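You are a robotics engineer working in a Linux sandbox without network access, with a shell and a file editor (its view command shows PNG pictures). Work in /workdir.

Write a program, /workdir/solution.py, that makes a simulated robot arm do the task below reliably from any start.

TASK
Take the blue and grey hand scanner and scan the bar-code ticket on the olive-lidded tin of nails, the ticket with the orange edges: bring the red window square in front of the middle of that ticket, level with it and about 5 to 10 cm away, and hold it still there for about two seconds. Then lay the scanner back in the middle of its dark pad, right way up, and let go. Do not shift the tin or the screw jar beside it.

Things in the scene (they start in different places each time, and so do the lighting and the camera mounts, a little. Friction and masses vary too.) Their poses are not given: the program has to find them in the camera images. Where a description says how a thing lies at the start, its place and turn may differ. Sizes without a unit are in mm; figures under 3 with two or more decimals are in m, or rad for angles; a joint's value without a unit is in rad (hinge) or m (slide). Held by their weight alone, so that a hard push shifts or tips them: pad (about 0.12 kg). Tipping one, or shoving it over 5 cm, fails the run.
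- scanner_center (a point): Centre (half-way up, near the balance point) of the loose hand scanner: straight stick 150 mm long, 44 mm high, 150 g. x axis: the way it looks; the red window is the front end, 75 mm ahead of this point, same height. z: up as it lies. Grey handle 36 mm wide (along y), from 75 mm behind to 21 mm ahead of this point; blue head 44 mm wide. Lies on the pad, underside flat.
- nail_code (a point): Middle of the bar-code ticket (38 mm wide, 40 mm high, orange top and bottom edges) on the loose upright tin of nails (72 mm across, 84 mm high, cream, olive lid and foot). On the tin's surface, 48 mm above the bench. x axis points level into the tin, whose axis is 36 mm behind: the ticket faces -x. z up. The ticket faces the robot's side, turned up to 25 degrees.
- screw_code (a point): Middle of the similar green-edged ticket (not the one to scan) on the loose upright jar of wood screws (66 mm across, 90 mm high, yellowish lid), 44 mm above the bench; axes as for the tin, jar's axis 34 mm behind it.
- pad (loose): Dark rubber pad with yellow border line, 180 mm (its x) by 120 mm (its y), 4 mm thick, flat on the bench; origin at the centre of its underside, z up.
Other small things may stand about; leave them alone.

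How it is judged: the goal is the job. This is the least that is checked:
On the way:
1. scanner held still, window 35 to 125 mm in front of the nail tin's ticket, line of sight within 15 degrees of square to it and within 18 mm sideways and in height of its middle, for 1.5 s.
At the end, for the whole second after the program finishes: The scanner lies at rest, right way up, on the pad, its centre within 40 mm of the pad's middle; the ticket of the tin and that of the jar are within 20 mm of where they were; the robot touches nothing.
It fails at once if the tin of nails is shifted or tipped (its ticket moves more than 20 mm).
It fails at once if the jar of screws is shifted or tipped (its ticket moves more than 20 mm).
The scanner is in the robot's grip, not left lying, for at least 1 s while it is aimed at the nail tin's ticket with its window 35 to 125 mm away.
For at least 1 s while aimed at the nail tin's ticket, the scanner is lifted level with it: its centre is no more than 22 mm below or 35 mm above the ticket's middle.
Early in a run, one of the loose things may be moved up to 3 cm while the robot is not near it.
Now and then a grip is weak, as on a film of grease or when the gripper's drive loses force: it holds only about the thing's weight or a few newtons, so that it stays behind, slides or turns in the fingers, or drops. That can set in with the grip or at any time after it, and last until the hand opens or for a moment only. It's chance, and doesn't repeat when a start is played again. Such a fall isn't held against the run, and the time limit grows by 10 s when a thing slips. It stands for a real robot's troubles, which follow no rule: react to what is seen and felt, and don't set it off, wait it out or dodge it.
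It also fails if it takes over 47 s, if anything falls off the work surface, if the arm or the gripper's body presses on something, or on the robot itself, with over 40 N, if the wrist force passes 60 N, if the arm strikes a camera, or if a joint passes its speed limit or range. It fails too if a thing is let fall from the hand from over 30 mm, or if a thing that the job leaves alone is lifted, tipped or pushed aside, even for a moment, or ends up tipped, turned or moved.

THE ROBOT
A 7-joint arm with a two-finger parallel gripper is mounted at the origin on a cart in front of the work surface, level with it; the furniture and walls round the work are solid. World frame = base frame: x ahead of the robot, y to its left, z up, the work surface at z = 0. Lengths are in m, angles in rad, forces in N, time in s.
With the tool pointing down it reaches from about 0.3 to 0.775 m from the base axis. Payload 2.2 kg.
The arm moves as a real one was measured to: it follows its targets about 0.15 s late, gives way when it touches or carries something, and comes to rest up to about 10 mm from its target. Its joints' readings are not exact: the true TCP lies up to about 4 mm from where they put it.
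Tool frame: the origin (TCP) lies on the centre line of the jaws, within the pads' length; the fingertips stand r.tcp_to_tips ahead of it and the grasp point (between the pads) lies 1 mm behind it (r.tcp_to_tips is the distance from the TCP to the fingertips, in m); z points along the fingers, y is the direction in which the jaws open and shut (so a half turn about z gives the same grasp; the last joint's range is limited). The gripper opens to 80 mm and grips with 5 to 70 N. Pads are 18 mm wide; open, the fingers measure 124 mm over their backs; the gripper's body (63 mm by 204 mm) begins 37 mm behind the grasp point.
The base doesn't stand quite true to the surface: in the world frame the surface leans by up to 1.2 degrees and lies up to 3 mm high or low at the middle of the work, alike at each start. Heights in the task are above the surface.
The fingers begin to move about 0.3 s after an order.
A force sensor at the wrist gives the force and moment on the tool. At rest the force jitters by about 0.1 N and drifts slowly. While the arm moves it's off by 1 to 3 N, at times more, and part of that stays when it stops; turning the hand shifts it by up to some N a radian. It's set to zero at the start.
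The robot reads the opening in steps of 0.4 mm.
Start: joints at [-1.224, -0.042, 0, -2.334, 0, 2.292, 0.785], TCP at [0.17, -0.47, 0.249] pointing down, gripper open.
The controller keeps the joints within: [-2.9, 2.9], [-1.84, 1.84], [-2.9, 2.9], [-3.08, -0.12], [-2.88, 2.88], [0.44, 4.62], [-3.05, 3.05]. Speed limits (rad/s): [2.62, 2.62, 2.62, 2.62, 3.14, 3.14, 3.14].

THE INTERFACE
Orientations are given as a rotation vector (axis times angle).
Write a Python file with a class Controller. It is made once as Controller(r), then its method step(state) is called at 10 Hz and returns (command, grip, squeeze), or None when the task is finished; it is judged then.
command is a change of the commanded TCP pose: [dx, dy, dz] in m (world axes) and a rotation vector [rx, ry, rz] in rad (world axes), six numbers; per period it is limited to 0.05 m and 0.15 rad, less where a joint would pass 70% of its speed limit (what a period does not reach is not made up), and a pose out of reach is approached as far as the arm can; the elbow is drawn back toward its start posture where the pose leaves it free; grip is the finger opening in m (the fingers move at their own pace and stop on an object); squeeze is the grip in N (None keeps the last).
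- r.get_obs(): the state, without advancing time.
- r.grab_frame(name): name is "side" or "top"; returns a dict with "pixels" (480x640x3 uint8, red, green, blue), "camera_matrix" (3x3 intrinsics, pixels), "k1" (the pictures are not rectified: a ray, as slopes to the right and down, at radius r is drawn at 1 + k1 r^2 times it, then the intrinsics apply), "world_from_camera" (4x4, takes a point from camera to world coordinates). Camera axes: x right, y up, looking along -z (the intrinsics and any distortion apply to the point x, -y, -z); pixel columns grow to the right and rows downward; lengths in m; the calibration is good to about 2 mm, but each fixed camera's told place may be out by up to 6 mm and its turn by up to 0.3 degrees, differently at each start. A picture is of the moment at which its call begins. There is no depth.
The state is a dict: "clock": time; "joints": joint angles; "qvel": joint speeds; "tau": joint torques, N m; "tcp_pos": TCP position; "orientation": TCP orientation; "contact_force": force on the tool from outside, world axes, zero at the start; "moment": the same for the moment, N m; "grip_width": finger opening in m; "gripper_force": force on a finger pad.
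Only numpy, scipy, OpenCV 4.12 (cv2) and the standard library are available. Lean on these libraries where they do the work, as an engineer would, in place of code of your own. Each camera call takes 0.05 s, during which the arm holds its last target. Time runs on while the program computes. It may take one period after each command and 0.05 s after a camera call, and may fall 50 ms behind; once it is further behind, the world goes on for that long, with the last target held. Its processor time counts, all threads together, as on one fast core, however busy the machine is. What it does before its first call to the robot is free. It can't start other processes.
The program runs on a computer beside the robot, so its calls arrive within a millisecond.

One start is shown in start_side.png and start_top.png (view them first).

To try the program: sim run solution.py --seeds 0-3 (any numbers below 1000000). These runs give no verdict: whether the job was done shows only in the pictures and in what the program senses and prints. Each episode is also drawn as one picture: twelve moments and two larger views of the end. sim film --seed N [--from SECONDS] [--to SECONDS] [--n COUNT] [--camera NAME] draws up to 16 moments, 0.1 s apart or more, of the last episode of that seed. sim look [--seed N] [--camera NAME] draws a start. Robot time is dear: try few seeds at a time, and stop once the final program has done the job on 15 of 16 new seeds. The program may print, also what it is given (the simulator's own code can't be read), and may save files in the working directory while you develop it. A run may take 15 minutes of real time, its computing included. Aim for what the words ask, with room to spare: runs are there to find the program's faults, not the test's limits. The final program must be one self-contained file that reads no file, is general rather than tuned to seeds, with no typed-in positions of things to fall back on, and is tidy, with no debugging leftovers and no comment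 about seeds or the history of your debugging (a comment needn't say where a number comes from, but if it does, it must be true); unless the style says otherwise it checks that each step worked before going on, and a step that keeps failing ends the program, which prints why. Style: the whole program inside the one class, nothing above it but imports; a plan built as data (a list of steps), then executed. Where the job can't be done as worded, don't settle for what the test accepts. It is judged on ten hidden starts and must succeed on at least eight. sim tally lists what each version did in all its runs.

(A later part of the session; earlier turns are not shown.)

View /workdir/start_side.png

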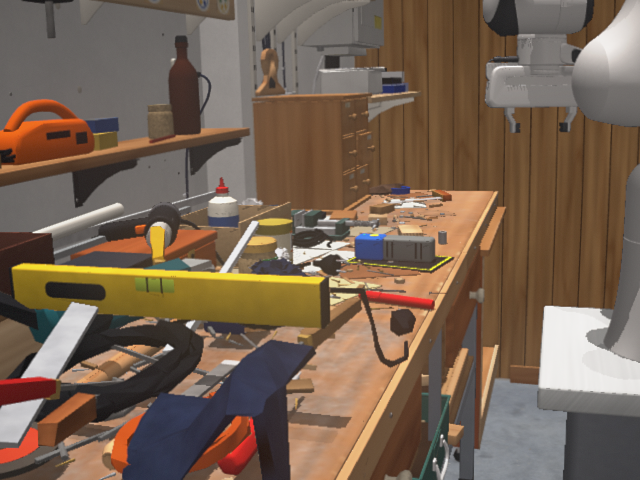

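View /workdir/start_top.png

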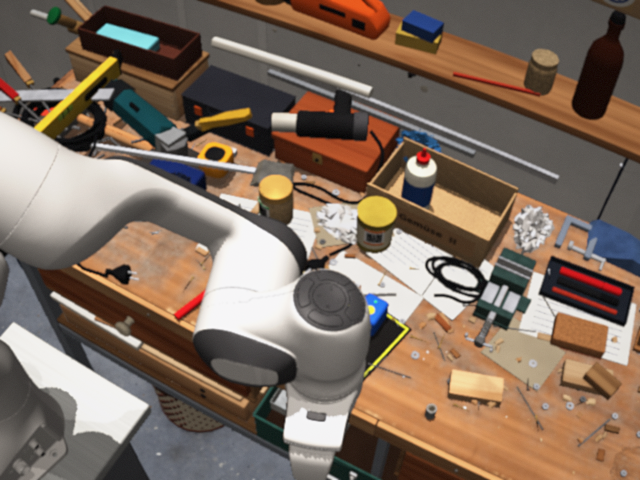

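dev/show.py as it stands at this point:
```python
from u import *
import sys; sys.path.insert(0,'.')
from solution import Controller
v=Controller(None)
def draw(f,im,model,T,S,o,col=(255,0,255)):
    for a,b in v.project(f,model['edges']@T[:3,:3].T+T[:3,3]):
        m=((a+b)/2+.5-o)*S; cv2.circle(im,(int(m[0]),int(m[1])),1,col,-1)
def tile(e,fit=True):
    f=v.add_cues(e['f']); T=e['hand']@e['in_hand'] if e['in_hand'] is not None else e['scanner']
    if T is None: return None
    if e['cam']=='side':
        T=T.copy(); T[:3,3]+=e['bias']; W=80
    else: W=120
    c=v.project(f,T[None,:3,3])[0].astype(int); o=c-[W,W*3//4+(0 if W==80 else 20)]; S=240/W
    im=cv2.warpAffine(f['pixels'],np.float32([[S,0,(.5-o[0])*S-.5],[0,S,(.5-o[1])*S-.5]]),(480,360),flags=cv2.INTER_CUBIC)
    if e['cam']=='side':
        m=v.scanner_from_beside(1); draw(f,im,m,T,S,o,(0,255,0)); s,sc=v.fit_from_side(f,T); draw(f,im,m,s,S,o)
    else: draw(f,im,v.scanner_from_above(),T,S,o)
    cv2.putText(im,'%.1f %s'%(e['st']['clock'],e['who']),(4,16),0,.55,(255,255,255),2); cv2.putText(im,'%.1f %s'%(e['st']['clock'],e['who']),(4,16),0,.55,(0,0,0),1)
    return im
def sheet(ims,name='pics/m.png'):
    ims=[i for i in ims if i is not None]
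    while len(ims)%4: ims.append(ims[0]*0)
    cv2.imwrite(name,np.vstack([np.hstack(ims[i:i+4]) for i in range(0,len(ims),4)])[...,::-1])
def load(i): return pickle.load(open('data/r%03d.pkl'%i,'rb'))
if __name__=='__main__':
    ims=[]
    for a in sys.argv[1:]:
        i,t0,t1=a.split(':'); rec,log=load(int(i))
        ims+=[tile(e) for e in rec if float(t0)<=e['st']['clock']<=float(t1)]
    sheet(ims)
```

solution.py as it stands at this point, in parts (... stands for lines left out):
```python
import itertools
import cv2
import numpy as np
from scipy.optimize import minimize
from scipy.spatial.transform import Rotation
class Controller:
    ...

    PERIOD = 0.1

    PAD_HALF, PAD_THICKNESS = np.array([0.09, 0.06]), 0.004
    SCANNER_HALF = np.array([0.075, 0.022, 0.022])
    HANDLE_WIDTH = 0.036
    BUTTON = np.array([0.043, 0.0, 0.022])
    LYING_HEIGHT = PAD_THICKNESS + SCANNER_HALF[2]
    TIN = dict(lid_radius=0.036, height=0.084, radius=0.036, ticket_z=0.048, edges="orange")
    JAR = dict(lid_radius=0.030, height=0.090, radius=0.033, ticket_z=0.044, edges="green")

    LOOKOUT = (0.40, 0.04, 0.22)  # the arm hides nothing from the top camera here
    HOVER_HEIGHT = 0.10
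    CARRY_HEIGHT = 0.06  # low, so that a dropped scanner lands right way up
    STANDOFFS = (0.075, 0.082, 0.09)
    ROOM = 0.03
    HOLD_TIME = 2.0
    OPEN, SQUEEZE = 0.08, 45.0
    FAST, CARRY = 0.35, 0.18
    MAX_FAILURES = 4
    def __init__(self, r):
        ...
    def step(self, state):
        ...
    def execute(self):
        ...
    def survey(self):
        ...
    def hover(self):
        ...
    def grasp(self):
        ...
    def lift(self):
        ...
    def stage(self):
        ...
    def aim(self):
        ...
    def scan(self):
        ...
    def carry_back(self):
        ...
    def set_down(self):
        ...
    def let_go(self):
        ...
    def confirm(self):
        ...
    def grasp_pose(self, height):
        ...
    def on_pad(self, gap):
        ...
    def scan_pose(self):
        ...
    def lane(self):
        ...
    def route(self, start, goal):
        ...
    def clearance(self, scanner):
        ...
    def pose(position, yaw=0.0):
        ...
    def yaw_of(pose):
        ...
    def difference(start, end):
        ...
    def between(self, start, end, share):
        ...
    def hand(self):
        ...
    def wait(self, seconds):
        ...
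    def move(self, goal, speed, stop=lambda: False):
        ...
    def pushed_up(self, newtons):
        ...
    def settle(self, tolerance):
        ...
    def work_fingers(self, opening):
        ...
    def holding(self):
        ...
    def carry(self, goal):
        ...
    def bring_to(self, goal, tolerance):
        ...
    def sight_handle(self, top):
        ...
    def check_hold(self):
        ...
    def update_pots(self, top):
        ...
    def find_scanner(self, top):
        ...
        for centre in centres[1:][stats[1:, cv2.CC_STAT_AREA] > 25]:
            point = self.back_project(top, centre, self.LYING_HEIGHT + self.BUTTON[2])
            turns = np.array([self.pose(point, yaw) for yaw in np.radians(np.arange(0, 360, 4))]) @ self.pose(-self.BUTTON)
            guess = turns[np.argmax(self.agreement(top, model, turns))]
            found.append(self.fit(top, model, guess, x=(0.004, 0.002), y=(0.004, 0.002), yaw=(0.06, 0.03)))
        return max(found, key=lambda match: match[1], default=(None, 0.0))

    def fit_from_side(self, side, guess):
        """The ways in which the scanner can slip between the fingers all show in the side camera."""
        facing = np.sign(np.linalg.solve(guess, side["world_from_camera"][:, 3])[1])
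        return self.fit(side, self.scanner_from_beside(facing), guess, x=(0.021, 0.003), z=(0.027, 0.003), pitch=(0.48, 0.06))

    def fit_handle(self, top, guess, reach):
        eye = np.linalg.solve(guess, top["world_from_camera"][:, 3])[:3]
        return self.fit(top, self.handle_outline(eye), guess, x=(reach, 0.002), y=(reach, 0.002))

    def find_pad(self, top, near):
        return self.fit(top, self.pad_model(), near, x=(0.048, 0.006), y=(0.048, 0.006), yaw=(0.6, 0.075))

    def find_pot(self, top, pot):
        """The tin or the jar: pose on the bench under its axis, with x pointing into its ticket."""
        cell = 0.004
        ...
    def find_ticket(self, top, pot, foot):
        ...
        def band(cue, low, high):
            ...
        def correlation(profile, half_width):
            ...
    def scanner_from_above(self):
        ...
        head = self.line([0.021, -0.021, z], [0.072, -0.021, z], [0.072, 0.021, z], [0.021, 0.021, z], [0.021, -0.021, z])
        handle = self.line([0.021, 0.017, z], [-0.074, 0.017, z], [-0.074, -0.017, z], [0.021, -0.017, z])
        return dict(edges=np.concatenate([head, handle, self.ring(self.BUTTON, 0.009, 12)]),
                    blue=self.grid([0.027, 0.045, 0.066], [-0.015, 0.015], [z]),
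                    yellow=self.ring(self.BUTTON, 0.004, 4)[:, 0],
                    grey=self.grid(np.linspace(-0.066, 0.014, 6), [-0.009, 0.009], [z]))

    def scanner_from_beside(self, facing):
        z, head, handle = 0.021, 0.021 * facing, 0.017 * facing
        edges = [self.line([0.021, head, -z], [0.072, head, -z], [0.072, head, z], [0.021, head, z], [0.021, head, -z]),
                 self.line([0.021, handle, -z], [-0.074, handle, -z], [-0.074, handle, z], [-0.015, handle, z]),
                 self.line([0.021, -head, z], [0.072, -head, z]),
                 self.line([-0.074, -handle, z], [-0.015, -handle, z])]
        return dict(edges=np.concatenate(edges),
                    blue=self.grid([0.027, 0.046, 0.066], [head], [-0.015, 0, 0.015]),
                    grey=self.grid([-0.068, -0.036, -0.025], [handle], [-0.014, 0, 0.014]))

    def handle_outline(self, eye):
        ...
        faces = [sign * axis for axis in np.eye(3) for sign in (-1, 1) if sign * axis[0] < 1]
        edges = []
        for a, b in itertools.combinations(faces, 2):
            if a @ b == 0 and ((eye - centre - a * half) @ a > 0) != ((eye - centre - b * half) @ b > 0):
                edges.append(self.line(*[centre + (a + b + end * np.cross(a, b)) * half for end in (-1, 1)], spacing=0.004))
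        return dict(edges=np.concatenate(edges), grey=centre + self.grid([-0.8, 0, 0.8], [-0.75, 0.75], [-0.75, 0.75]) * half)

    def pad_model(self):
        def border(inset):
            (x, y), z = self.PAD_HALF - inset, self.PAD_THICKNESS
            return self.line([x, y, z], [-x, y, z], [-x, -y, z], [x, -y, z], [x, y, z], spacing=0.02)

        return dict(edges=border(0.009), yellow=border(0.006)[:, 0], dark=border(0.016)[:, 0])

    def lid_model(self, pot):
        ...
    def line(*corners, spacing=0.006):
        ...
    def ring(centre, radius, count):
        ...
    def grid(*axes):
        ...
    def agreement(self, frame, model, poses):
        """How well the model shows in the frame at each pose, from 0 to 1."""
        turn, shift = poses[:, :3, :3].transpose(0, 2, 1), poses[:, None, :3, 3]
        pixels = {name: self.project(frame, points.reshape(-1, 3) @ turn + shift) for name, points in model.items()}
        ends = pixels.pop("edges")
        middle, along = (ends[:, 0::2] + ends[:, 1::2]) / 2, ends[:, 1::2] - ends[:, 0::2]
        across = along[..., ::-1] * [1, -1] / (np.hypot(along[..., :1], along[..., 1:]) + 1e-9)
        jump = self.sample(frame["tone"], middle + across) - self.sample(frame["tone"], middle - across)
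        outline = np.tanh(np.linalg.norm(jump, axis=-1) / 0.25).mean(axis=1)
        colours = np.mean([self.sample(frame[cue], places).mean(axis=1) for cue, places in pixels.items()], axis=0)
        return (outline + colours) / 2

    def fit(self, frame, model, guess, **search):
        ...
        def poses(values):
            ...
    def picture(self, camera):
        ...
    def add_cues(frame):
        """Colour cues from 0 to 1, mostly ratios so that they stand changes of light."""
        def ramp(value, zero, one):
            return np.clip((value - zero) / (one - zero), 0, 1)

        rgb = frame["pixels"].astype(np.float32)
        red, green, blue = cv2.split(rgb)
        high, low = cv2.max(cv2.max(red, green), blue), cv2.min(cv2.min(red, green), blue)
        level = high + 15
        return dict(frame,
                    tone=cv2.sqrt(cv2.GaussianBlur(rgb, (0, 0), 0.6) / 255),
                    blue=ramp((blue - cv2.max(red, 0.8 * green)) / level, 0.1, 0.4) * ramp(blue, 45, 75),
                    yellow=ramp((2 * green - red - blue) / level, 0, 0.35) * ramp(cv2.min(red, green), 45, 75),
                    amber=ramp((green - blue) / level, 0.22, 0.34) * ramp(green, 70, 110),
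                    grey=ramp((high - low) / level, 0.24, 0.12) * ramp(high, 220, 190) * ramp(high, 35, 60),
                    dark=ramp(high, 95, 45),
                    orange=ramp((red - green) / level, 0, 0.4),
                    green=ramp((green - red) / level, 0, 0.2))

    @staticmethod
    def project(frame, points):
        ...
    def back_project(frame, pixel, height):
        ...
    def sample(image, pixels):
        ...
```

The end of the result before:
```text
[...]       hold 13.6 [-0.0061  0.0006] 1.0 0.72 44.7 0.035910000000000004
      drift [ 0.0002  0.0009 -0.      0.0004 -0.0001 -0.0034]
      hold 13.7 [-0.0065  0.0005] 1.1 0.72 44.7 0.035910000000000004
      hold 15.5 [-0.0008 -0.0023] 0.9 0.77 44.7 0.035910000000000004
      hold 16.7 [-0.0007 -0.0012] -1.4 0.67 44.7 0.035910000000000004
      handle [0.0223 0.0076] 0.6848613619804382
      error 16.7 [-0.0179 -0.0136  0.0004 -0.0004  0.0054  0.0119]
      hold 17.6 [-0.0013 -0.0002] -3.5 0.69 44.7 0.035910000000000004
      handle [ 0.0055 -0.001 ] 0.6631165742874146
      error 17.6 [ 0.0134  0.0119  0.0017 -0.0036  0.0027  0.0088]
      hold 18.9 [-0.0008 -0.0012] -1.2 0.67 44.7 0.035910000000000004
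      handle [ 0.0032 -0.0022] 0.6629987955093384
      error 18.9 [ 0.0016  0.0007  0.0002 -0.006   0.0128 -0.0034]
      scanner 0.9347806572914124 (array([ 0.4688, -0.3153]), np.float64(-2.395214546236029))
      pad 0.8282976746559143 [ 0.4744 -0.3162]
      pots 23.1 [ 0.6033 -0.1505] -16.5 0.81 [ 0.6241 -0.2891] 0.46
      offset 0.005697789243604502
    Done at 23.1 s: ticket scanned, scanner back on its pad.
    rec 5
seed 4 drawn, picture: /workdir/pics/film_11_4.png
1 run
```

```bash
cd /workdir; python3 dev/show.py 2:10:11 2:26:27 2:42:44 3:9:11.4 5:6:11 5:15:19
```

View /workdir/pics/m.png

```text
Traceback (most recent call last):
  File "/workdir/dev/show.py", line 30, in <module>
    ims+=[tile(e) for e in rec if float(t0)<=e['st']['clock']<=float(t1)]
          ~~~~^^^
  File "/workdir/dev/show.py", line 12, in tile
    T=T.copy(); T[:3,3]+=e['bias']; W=80
                ^^^^^^^^^^^^^^^^^^
numpy._core._exceptions._UFuncOutputCastingError: Cannot cast ufunc 'add' output from dtype('O') to dtype('float64') with casting rule 'same_kind'
```

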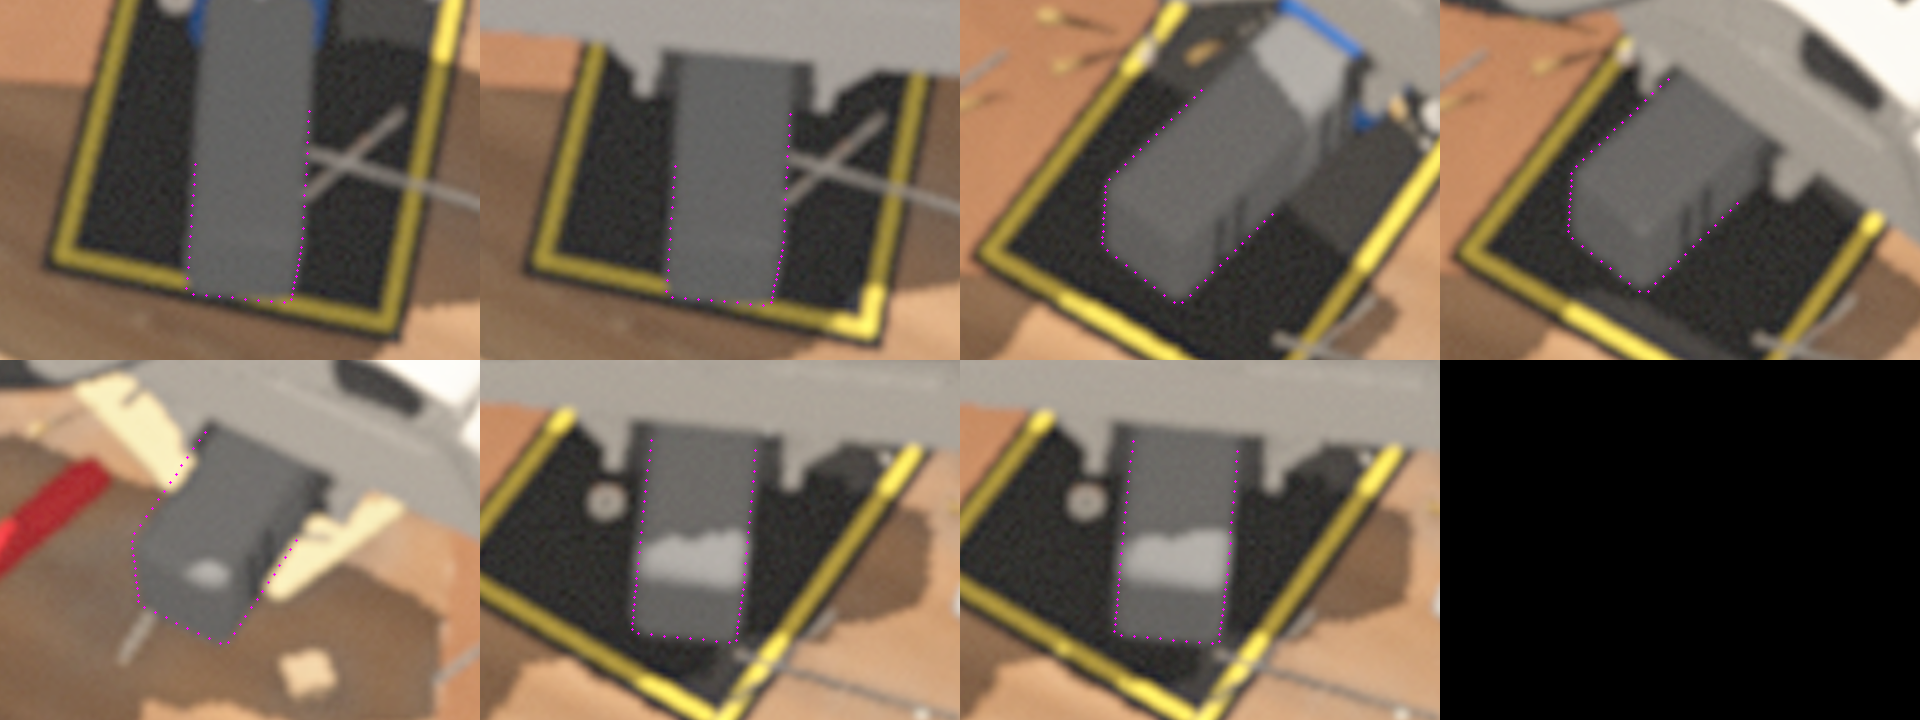

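```bash
cd /workdir; sed -i "s/T\[:3,3\]+=e\['bias'\]/T[:3,3]+=0 if e['bias'] is None else e['bias']/; s/    else: draw(f,im,v.scanner_from_above(),T,S,o)/    else: draw(f,im,v.handle_outline(np.linalg.solve(T,f['world_from_camera'][:,3])[:3]),v.fit_handle(f,T,.02)[0],S,o)/" dev/show.py; python3 dev/show.py 2:10:11 2:26:27 2:42:44 3:9:11.4 5:6:11 5:15:18
```

View /workdir/pics/m.png

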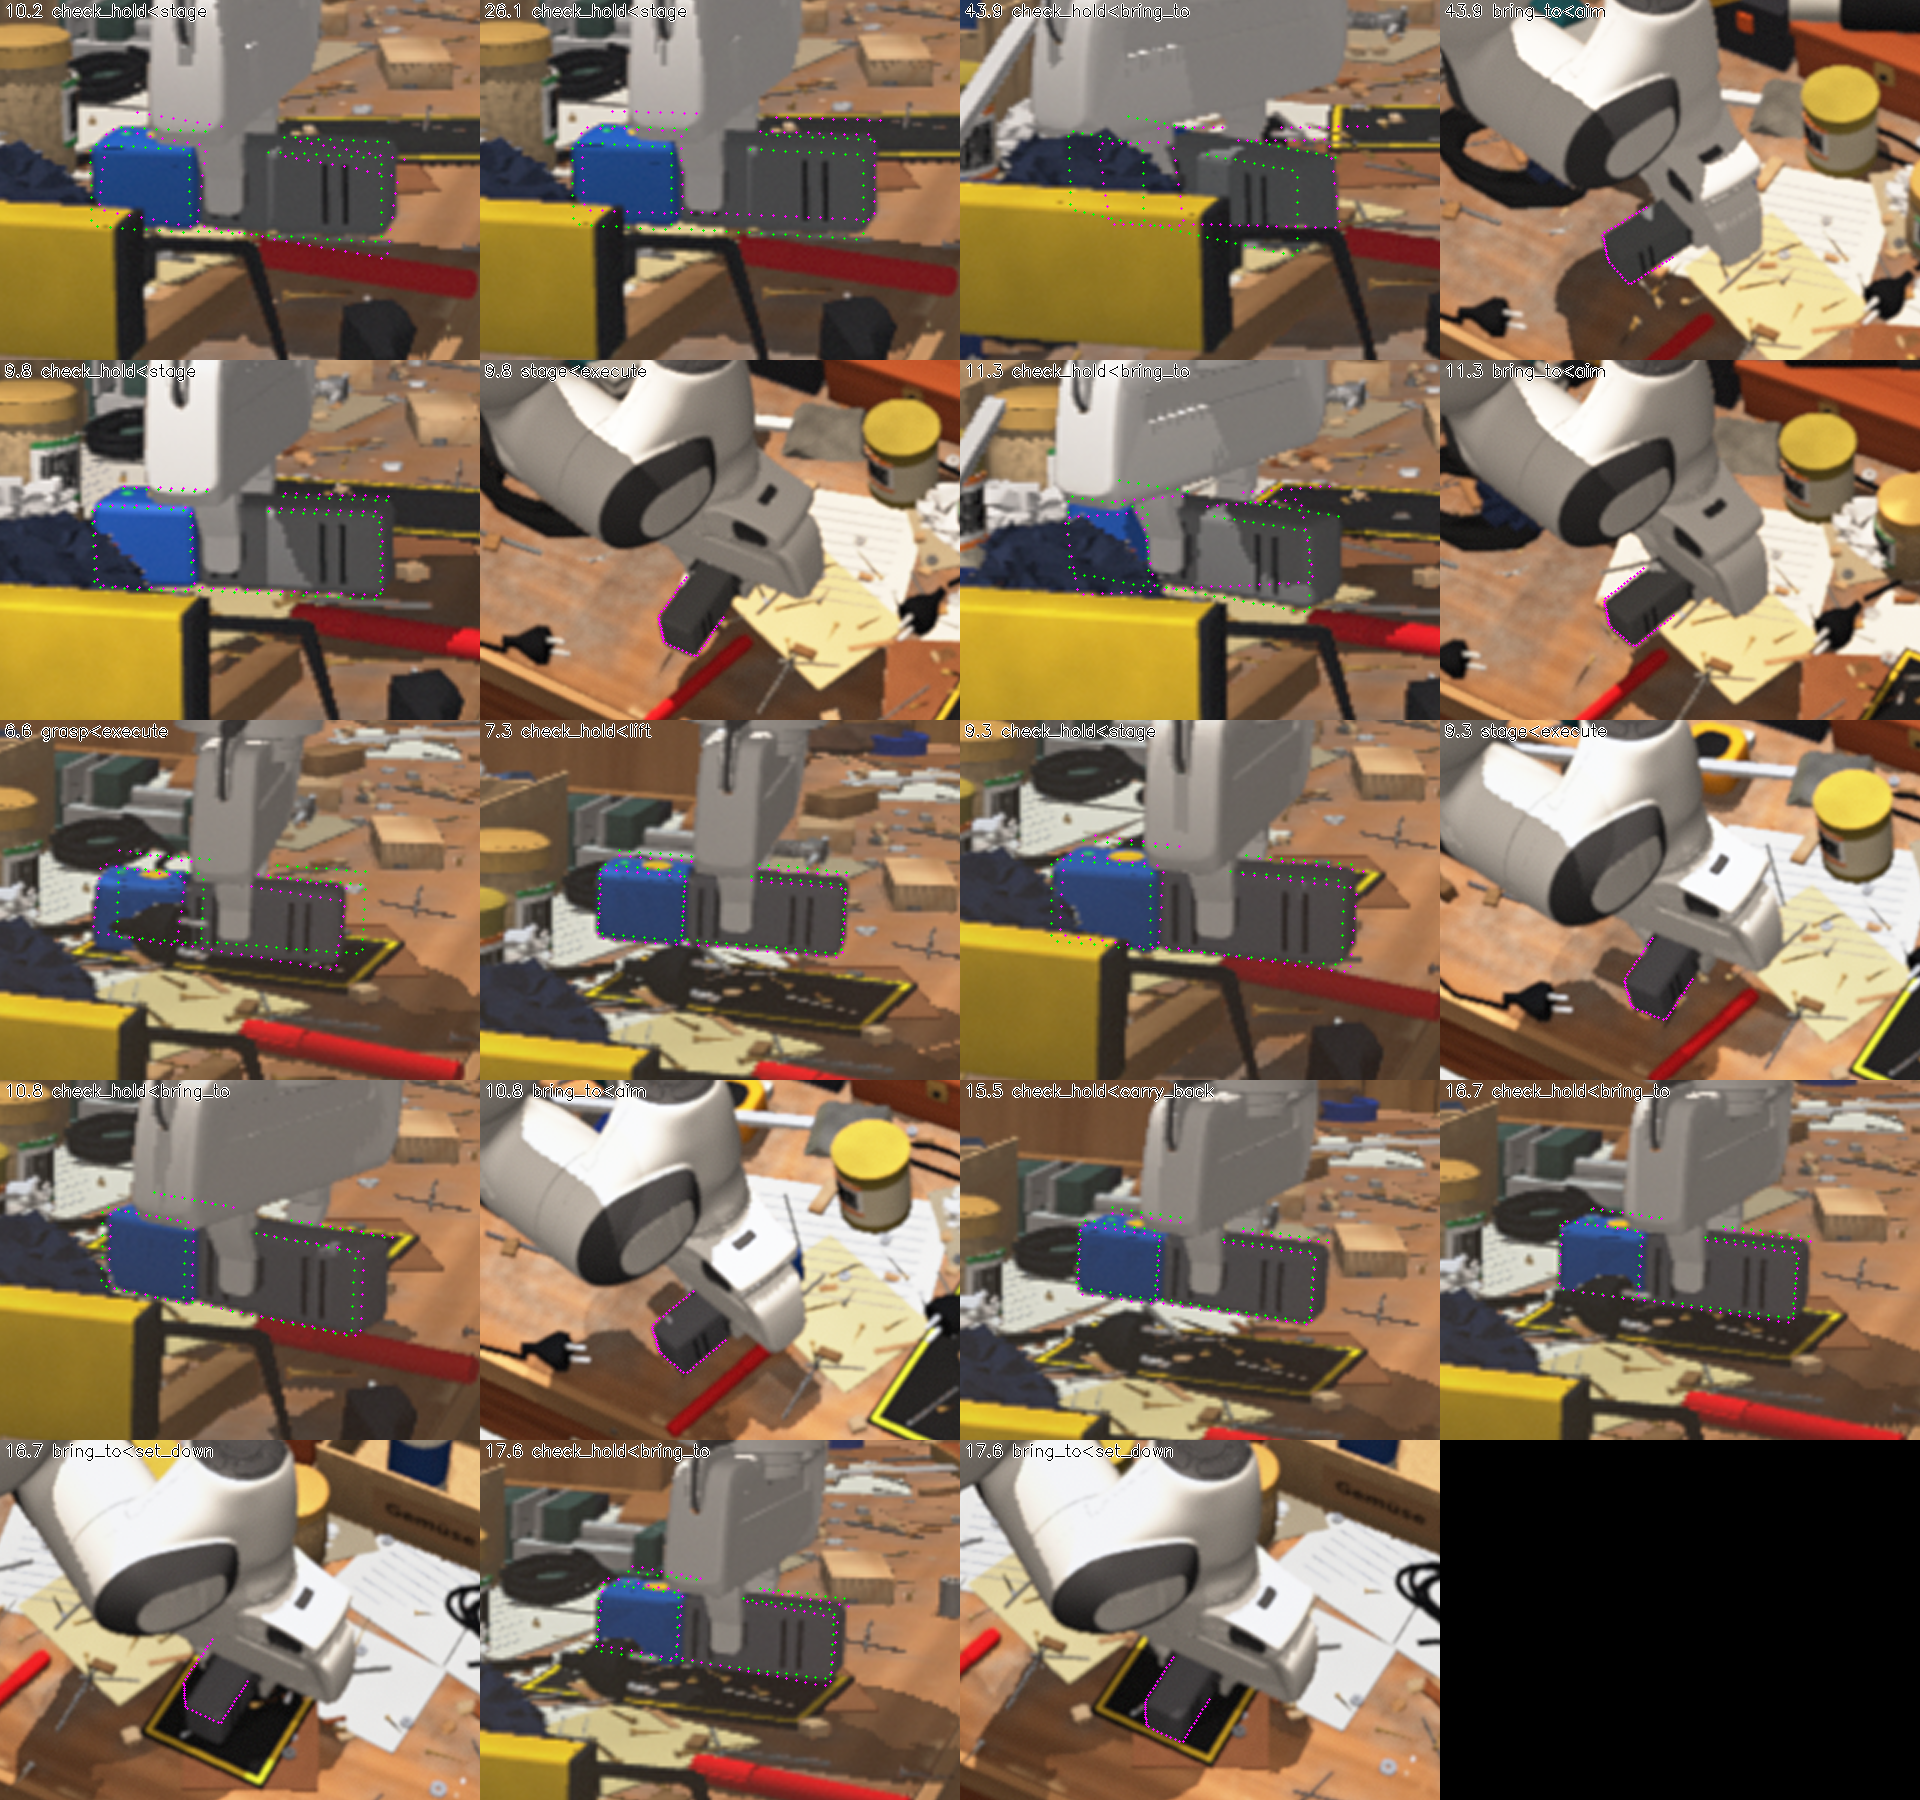

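```bash
cd /workdir; python3 - <<'E'
s=open('solution.py').read()
a=s.index('    def scanner_from_beside'); b=s.index('    def pad_model')
s=s[:a]+'''    def scanner_under_hand(self, frame, pose):
        """Silhouettes of the head and the handle as this camera sees them, less what the hand hides."""
        eye = np.linalg.solve(pose, frame["world_from_camera"][:, 3])[:3]
        rounding, margin = 0.004, 0.003
        faces = np.r_[np.eye(3), -np.eye(3)]
        model = dict(edges=[])
        for cue, (centre, half), joined_face in (("blue", self.HEAD, -1), ("grey", self.HANDLE, 1)):
            core, view = np.subtract(half, rounding), eye - centre
            for a, b in itertools.combinations(faces, 2):
                on_silhouette = (a @ view) * (b @ view) < 0
                if a @ b != 0 or not on_silhouette or joined_face in (a[0], b[0]):
                    continue
                along = np.cross(a, b)
                out = np.cross(along, view)
                out *= np.sign(out @ (a + b)) / np.linalg.norm(out)
                pieces = self.line(*[centre + (a + b + end * along) * core + rounding * out for end in (-1, 1)], spacing=0.005)
                pieces = pieces[~self.behind_hand(pieces.mean(axis=1) + margin * out, eye)]
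                model["edges"].append(pieces)
                model.setdefault(cue, []).append(pieces.mean(axis=1) - margin * out)
                model.setdefault("not " + cue, []).append(pieces.mean(axis=1) + margin * out)
        seam = self.line(*[[0.021, 0.02 * np.sign(eye[1]), z] for z in (-0.018, 0.018)], spacing=0.005)
        seam = seam[~self.behind_hand(seam.mean(axis=1), eye)]
        model["edges"].append(seam)
        model["blue"].append(seam.mean(axis=1) + [margin, 0, 0])
        model["not blue"].append(seam.mean(axis=1) - [margin, 0, 0])
        return {name: np.concatenate(parts) for name, parts in model.items() if sum(map(len, parts))}

    def behind_hand(self, points, eye):
        """Which points, given in the scanner's frame, have a part of the hand between them and the eye."""
        centres, halves = np.array(self.HAND_PARTS).transpose(1, 0, 2)[:, :, None]
        crossings = (np.array([centres - halves, centres + halves]) - points) / (eye - points + 1e-9)
        enter, leave = crossings.min(axis=0).max(axis=-1), crossings.max(axis=0).min(axis=-1)
        return np.any(leave > np.maximum(enter, 0), axis=0)

'''+s[b:]
a=s.index('    def fit_from_side'); b=s.index('    def find_pad')
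s=s[:a]+'''    def fit_from_side(self, side, guess):
        """The ways in which the scanner can slip between the fingers all show in the side camera."""
        model = self.scanner_under_hand(side, guess)
        return self.fit(side, model, guess, x=(0.021, 0.003), z=(0.027, 0.003), pitch=(0.48, 0.06))

    def fit_handle(self, top, guess, reach):
        return self.fit(top, self.scanner_under_hand(top, guess), guess, x=(reach, 0.002), y=(reach, 0.002))

'''+s[b:]
s=s.replace('''    LYING_HEIGHT =''','''    # Boxes in the scanner's frame, as (centre, half sizes); the hand's are fingers, body and wrist.
    HEAD = ((0.047, 0, 0), (0.026, 0.022, 0.022))
    HANDLE = ((-0.027, 0, 0), (0.048, 0.018, 0.022))
    HAND_PARTS = (((0, 0, 0.015), (0.014, 0.045, 0.027)),
                  ((0, 0, 0.08), (0.034, 0.104, 0.046)),
                  ((-0.02, 0, 0.25), (0.1, 0.08, 0.1)))
    LYING_HEIGHT =''')
s=s.replace('''        colours = np.mean([self.sample(frame[cue], places).mean(axis=1) for cue, places in pixels.items()], axis=0)
''','''        colours = np.hstack([self.sample(frame[cue], places) for cue, places in pixels.items()]).mean(axis=1)
''')
s=s.replace("        return dict(frame,\n","        cues = dict(\n").replace('''                    green=ramp((green - red) / level, 0, 0.2))
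''','''                    green=ramp((green - red) / level, 0, 0.2))
        return {**frame, **cues, "not blue": 1 - cues["blue"], "not grey": 1 - cues["grey"]}
''')
open('solution.py','w').write(s)
s=open('dev/show.py').read()
s=s.replace("v.scanner_from_beside(1)","v.scanner_under_hand(f,T)").replace("v.handle_outline(np.linalg.solve(T,f['world_from_camera'][:,3])[:3])","v.scanner_under_hand(f,T)")
open('dev/show.py','w').write(s)
E
cat > dev/t3.py <<'E'
from show import *
import time
for i in map(int,sys.argv[1:]):
    rec,log=load(i); print('run',i); inh=None; last=None
    for e in rec:
        if e['who'].startswith('survey'): continue
        if e['who']=='check_hold<scan' and last==e['who']: continue
        last=e['who']
        f=v.add_cues(e['f'])
        if e['who'].startswith('grasp'): inh=e['in_hand']; bias=np.zeros(3)
        T=e['hand']@inh if not e['who'].startswith('hover') else e['scanner']
        if e['cam']=='top':
            s,sc=v.fit_handle(f,T,.03); print('    top ',e['who'][:22].ljust(22),round(e['st']['clock'],1),((s[:2,3]-T[:2,3])*1000).round(1),round(sc,2)); continue
        if e['who'].startswith('hover'): continue
        T=v.pose(bias)@T; t=time.time(); s,sc=v.fit_from_side(f,T); t=time.time()-t; d=np.linalg.solve(T,s)
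        m=v.scanner_under_hand(f,T)
        if e['who'].startswith('grasp'): bias=s[:3,3]-T[:3,3]
        print('  side',e['who'][:22].ljust(22),round(e['st']['clock'],1),(d[[0,2],3]*1000).round(1),round(np.degrees(d[0,2]),1),round(sc,2),'asis',v.agreement(f,m,T[None]).round(2),round(t,2))
E
python3 dev/t3.py 0 1 2 3 4 5;  python3 dev/show.py 2:10:11 2:26:27 2:42:44 3:9:11.4 5:6:11 5:15:17
```

View /workdir/pics/m.png

```text
run 0
    top  hover<execute          4.6 [2.1 0.3] 0.73
    top  grasp<execute          7.5 [ 2.2 -0.8] 0.73
  side grasp<execute          7.5 [-4.2 -9.3] 1.3 0.81 asis [0.42] 0.17
  side check_hold<lift        8.2 [0.  0.6] 0.4 0.8 asis [0.79] 0.12
  side check_hold<stage       11.0 [-0.6  3.3] -0.6 0.6 asis [0.52] 0.1
  side check_hold<carry_back  14.4 [ 0.3 -0.2] 0.5 0.81 asis [0.81] 0.14
    top  hover<execute          21.6 [2.7 0.8] 0.71
    top  grasp<execute          24.4 [1.6 0.5] 0.71
  side grasp<execute          24.4 [-4.  -9.6] 0.7 0.81 asis [0.37] 0.14
  side check_hold<lift        25.2 [-0.4  0.5] 1.2 0.83 asis [0.79] 0.13
  side check_hold<stage       28.0 [-1.6  3.5] 0.6 0.61 asis [0.49] 0.11
  side check_hold<carry_back  31.3 [-0.8  0.1] 0.7 0.81 asis [0.79] 0.12
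    top  hover<execute          38.5 [2.8 0.3] 0.71
    top  grasp<execute          41.4 [1.7 0.2] 0.71
  side grasp<execute          41.4 [-3.  -9.5] 0.9 0.78 asis [0.37] 0.13
  side check_hold<lift        42.1 [-1.6  0.4] 1.2 0.84 asis [0.78] 0.14
  side check_hold<stage       44.9 [-2.6  3.5] 0.6 0.61 asis [0.47] 0.11
run 1
    top  hover<execute          4.7 [ 3.4 -0.4] 0.71
    top  grasp<execute          7.5 [5.6 5.4] 0.72
  side grasp<execute          7.5 [8.9 0.8] -1.7 0.84 asis [0.65] 0.1
  side check_hold<lift        8.2 [-0.3  0.5] -0.9 0.82 asis [0.81] 0.1
  side check_hold<stage       9.8 [-0.6  0.2] -0.9 0.78 asis [0.77] 0.12
    top  stage<execute          9.8 [6.3 8.6] 0.64
    top  aim<execute            13.2 [ 4.7 12.1] 0.85
  side check_hold<aim         13.2 [-0.4 -1.1] -0.7 0.82 asis [0.78] 0.12
  side check_hold<scan        13.8 [-0.3 -1.1] -0.9 0.82 asis [0.78] 0.12
    top  scan<execute           15.7 [ 5.3 12.4] 0.86
  side check_hold<carry_back  17.3 [ 0.5 -0.5] -0.8 0.85 asis [0.82] 0.1
run 2
    top  hover<execute          4.3 [2.2 0.3] 0.73
  side grasp<execute          6.9 [-4.1 -9.3] 1.3 0.81 asis [0.42] 0.16
  side check_hold<lift        7.7 [0.1 0.5] 0.5 0.81 asis [0.8] 0.13
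  side check_hold<stage       10.2 [-0.8  2. ] 0.6 0.69 asis [0.64] 0.13
  side check_hold<carry_back  12.6 [0.6 0.3] 0.3 0.84 asis [0.83] 0.12
  side check_hold<bring_to    13.3 [-0.1 -0.3] 0.3 0.8 asis [0.8] 0.13
    top  bring_to<set_down      13.3 [4.9 1.7] 0.71
    top  hover<execute          20.1 [3.4 0.9] 0.7
  side grasp<execute          22.8 [-4.1 -9.9] 0.5 0.8 asis [0.35] 0.13
  side check_hold<lift        23.5 [0.6 1.5] 0.2 0.82 asis [0.78] 0.11
  side check_hold<stage       26.1 [-1.   3.3] 0.8 0.69 asis [0.62] 0.12
  side check_hold<carry_back  28.5 [0.7 0.9] 0.2 0.8 asis [0.78] 0.13
  side check_hold<bring_to    29.2 [ 0. -0.] 0.5 0.8 asis [0.8] 0.13
    top  bring_to<set_down      29.2 [3.  0.2] 0.7
    top  hover<execute          36.1 [3.8 0.8] 0.71
  side grasp<execute          38.7 [-4.3 -9.5] 0.6 0.79 asis [0.34] 0.12
  side check_hold<lift        39.5 [0.6 0.8] 0.4 0.83 asis [0.79] 0.11
  side check_hold<stage       42.0 [0.  1.8] 0.4 0.72 asis [0.65] 0.11
    top  stage<execute          42.0 [3.2 1.3] 0.61
  side check_hold<bring_to    43.9 [-2.  26.7] -22.5 0.55 asis [0.51] 0.11
    top  bring_to<aim           43.9 [4.2 3.5] 0.72
  side check_hold<scan        44.5 [-2.4 26.8] -22.4 0.55 asis [0.51] 0.11
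run 3
    top  hover<execute          4.1 [3.4 0.4] 0.65
  side grasp<execute          6.8 [ 2.1 -8.8] 0.3 0.85 asis [0.47] 0.13
  side check_hold<lift        7.5 [0.2 0.6] -0.4 0.79 asis [0.78] 0.12
  side check_hold<stage       9.8 [-0.5  2.8] 1.7 0.71 asis [0.61] 0.11
    top  stage<execute          9.8 [5.2 5. ] 0.75
  side check_hold<bring_to    11.3 [-0.1 -2.5] 5.3 0.67 asis [0.53] 0.11
    top  bring_to<aim           11.3 [6.  7.3] 0.8
  side check_hold<scan        11.8 [-0.  -2.5] 5.2 0.67 asis [0.53] 0.1
  side check_hold<carry_back  15.4 [1.7 0.2] -0.1 0.82 asis [0.79] 0.11
  side check_hold<bring_to    16.7 [ 1.4 -0.2] -0.1 0.88 asis [0.87] 0.11
    top  bring_to<set_down      16.7 [3.1 3.7] 0.64
run 4
    top  hover<execute          3.7 [ 3.  -0.1] 0.77
  side grasp<execute          6.3 [2.7 5.5] -0.4 0.87 asis [0.49] 0.11
  side check_hold<lift        7.0 [0.3 0.8] -0.3 0.88 asis [0.87] 0.11
  side check_hold<stage       8.7 [-1.4 -0.4] -0.2 0.81 asis [0.78] 0.13
    top  stage<execute          8.7 [ 2.8 -2.9] 0.65
  side check_hold<bring_to    10.6 [-0.8  0.2] -0.1 0.78 asis [0.78] 0.14
    top  bring_to<aim           10.6 [ 3.8 -1.2] 0.67
  side check_hold<scan        11.1 [-0.8  0.3] -0.2 0.78 asis [0.77] 0.14
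  side check_hold<carry_back  13.5 [-0.7  0.4] 0.1 0.83 asis [0.83] 0.13
  side check_hold<bring_to    14.7 [-0.8 -0.2] 0.0 0.77 asis [0.76] 0.13
    top  bring_to<set_down      14.7 [ 4.  -1.6] 0.78
run 5
    top  hover<execute          4.0 [4.6 0.8] 0.63
  side grasp<execute          6.6 [14.2 -8.7] -0.0 0.73 asis [0.37] 0.13
  side check_hold<lift        7.3 [-0.1  1.1] 0.5 0.81 asis [0.76] 0.15
  side check_hold<stage       9.3 [-1.9  2.8] 0.1 0.7 asis [0.55] 0.15
    top  stage<execute          9.3 [ 6.9 -2.5] 0.66
  side check_hold<bring_to    10.8 [-3.   4.9] -0.2 0.79 asis [0.45] 0.11
    top  bring_to<aim           10.8 [ 6.7 -6.2] 0.69
  side check_hold<bring_to    11.6 [-3.4  4.9] 0.4 0.8 asis [0.45] 0.11
    top  bring_to<aim           11.6 [ 6.9 -6.4] 0.69
  side check_hold<scan        12.1 [-3.2  4.8] 0.4 0.8 asis [0.45] 0.1
  side check_hold<carry_back  15.5 [-0.   2.1] 0.3 0.87 asis [0.71] 0.11
  side check_hold<bring_to    16.7 [-0.1  2.3] -0.5 0.72 asis [0.66] 0.11
    top  bring_to<set_down      16.7 [ 5.2 -2.8] 0.63
  side check_hold<bring_to    17.6 [-0.2  1.5] 0.3 0.76 asis [0.72] 0.12
    top  bring_to<set_down      17.6 [ 6.6 -1.5] 0.61
  side check_hold<bring_to    18.9 [-0.3  1.9] -0.4 0.73 asis [0.68] 0.11
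    top  bring_to<set_down      18.9 [ 5.3 -1.9] 0.63
```

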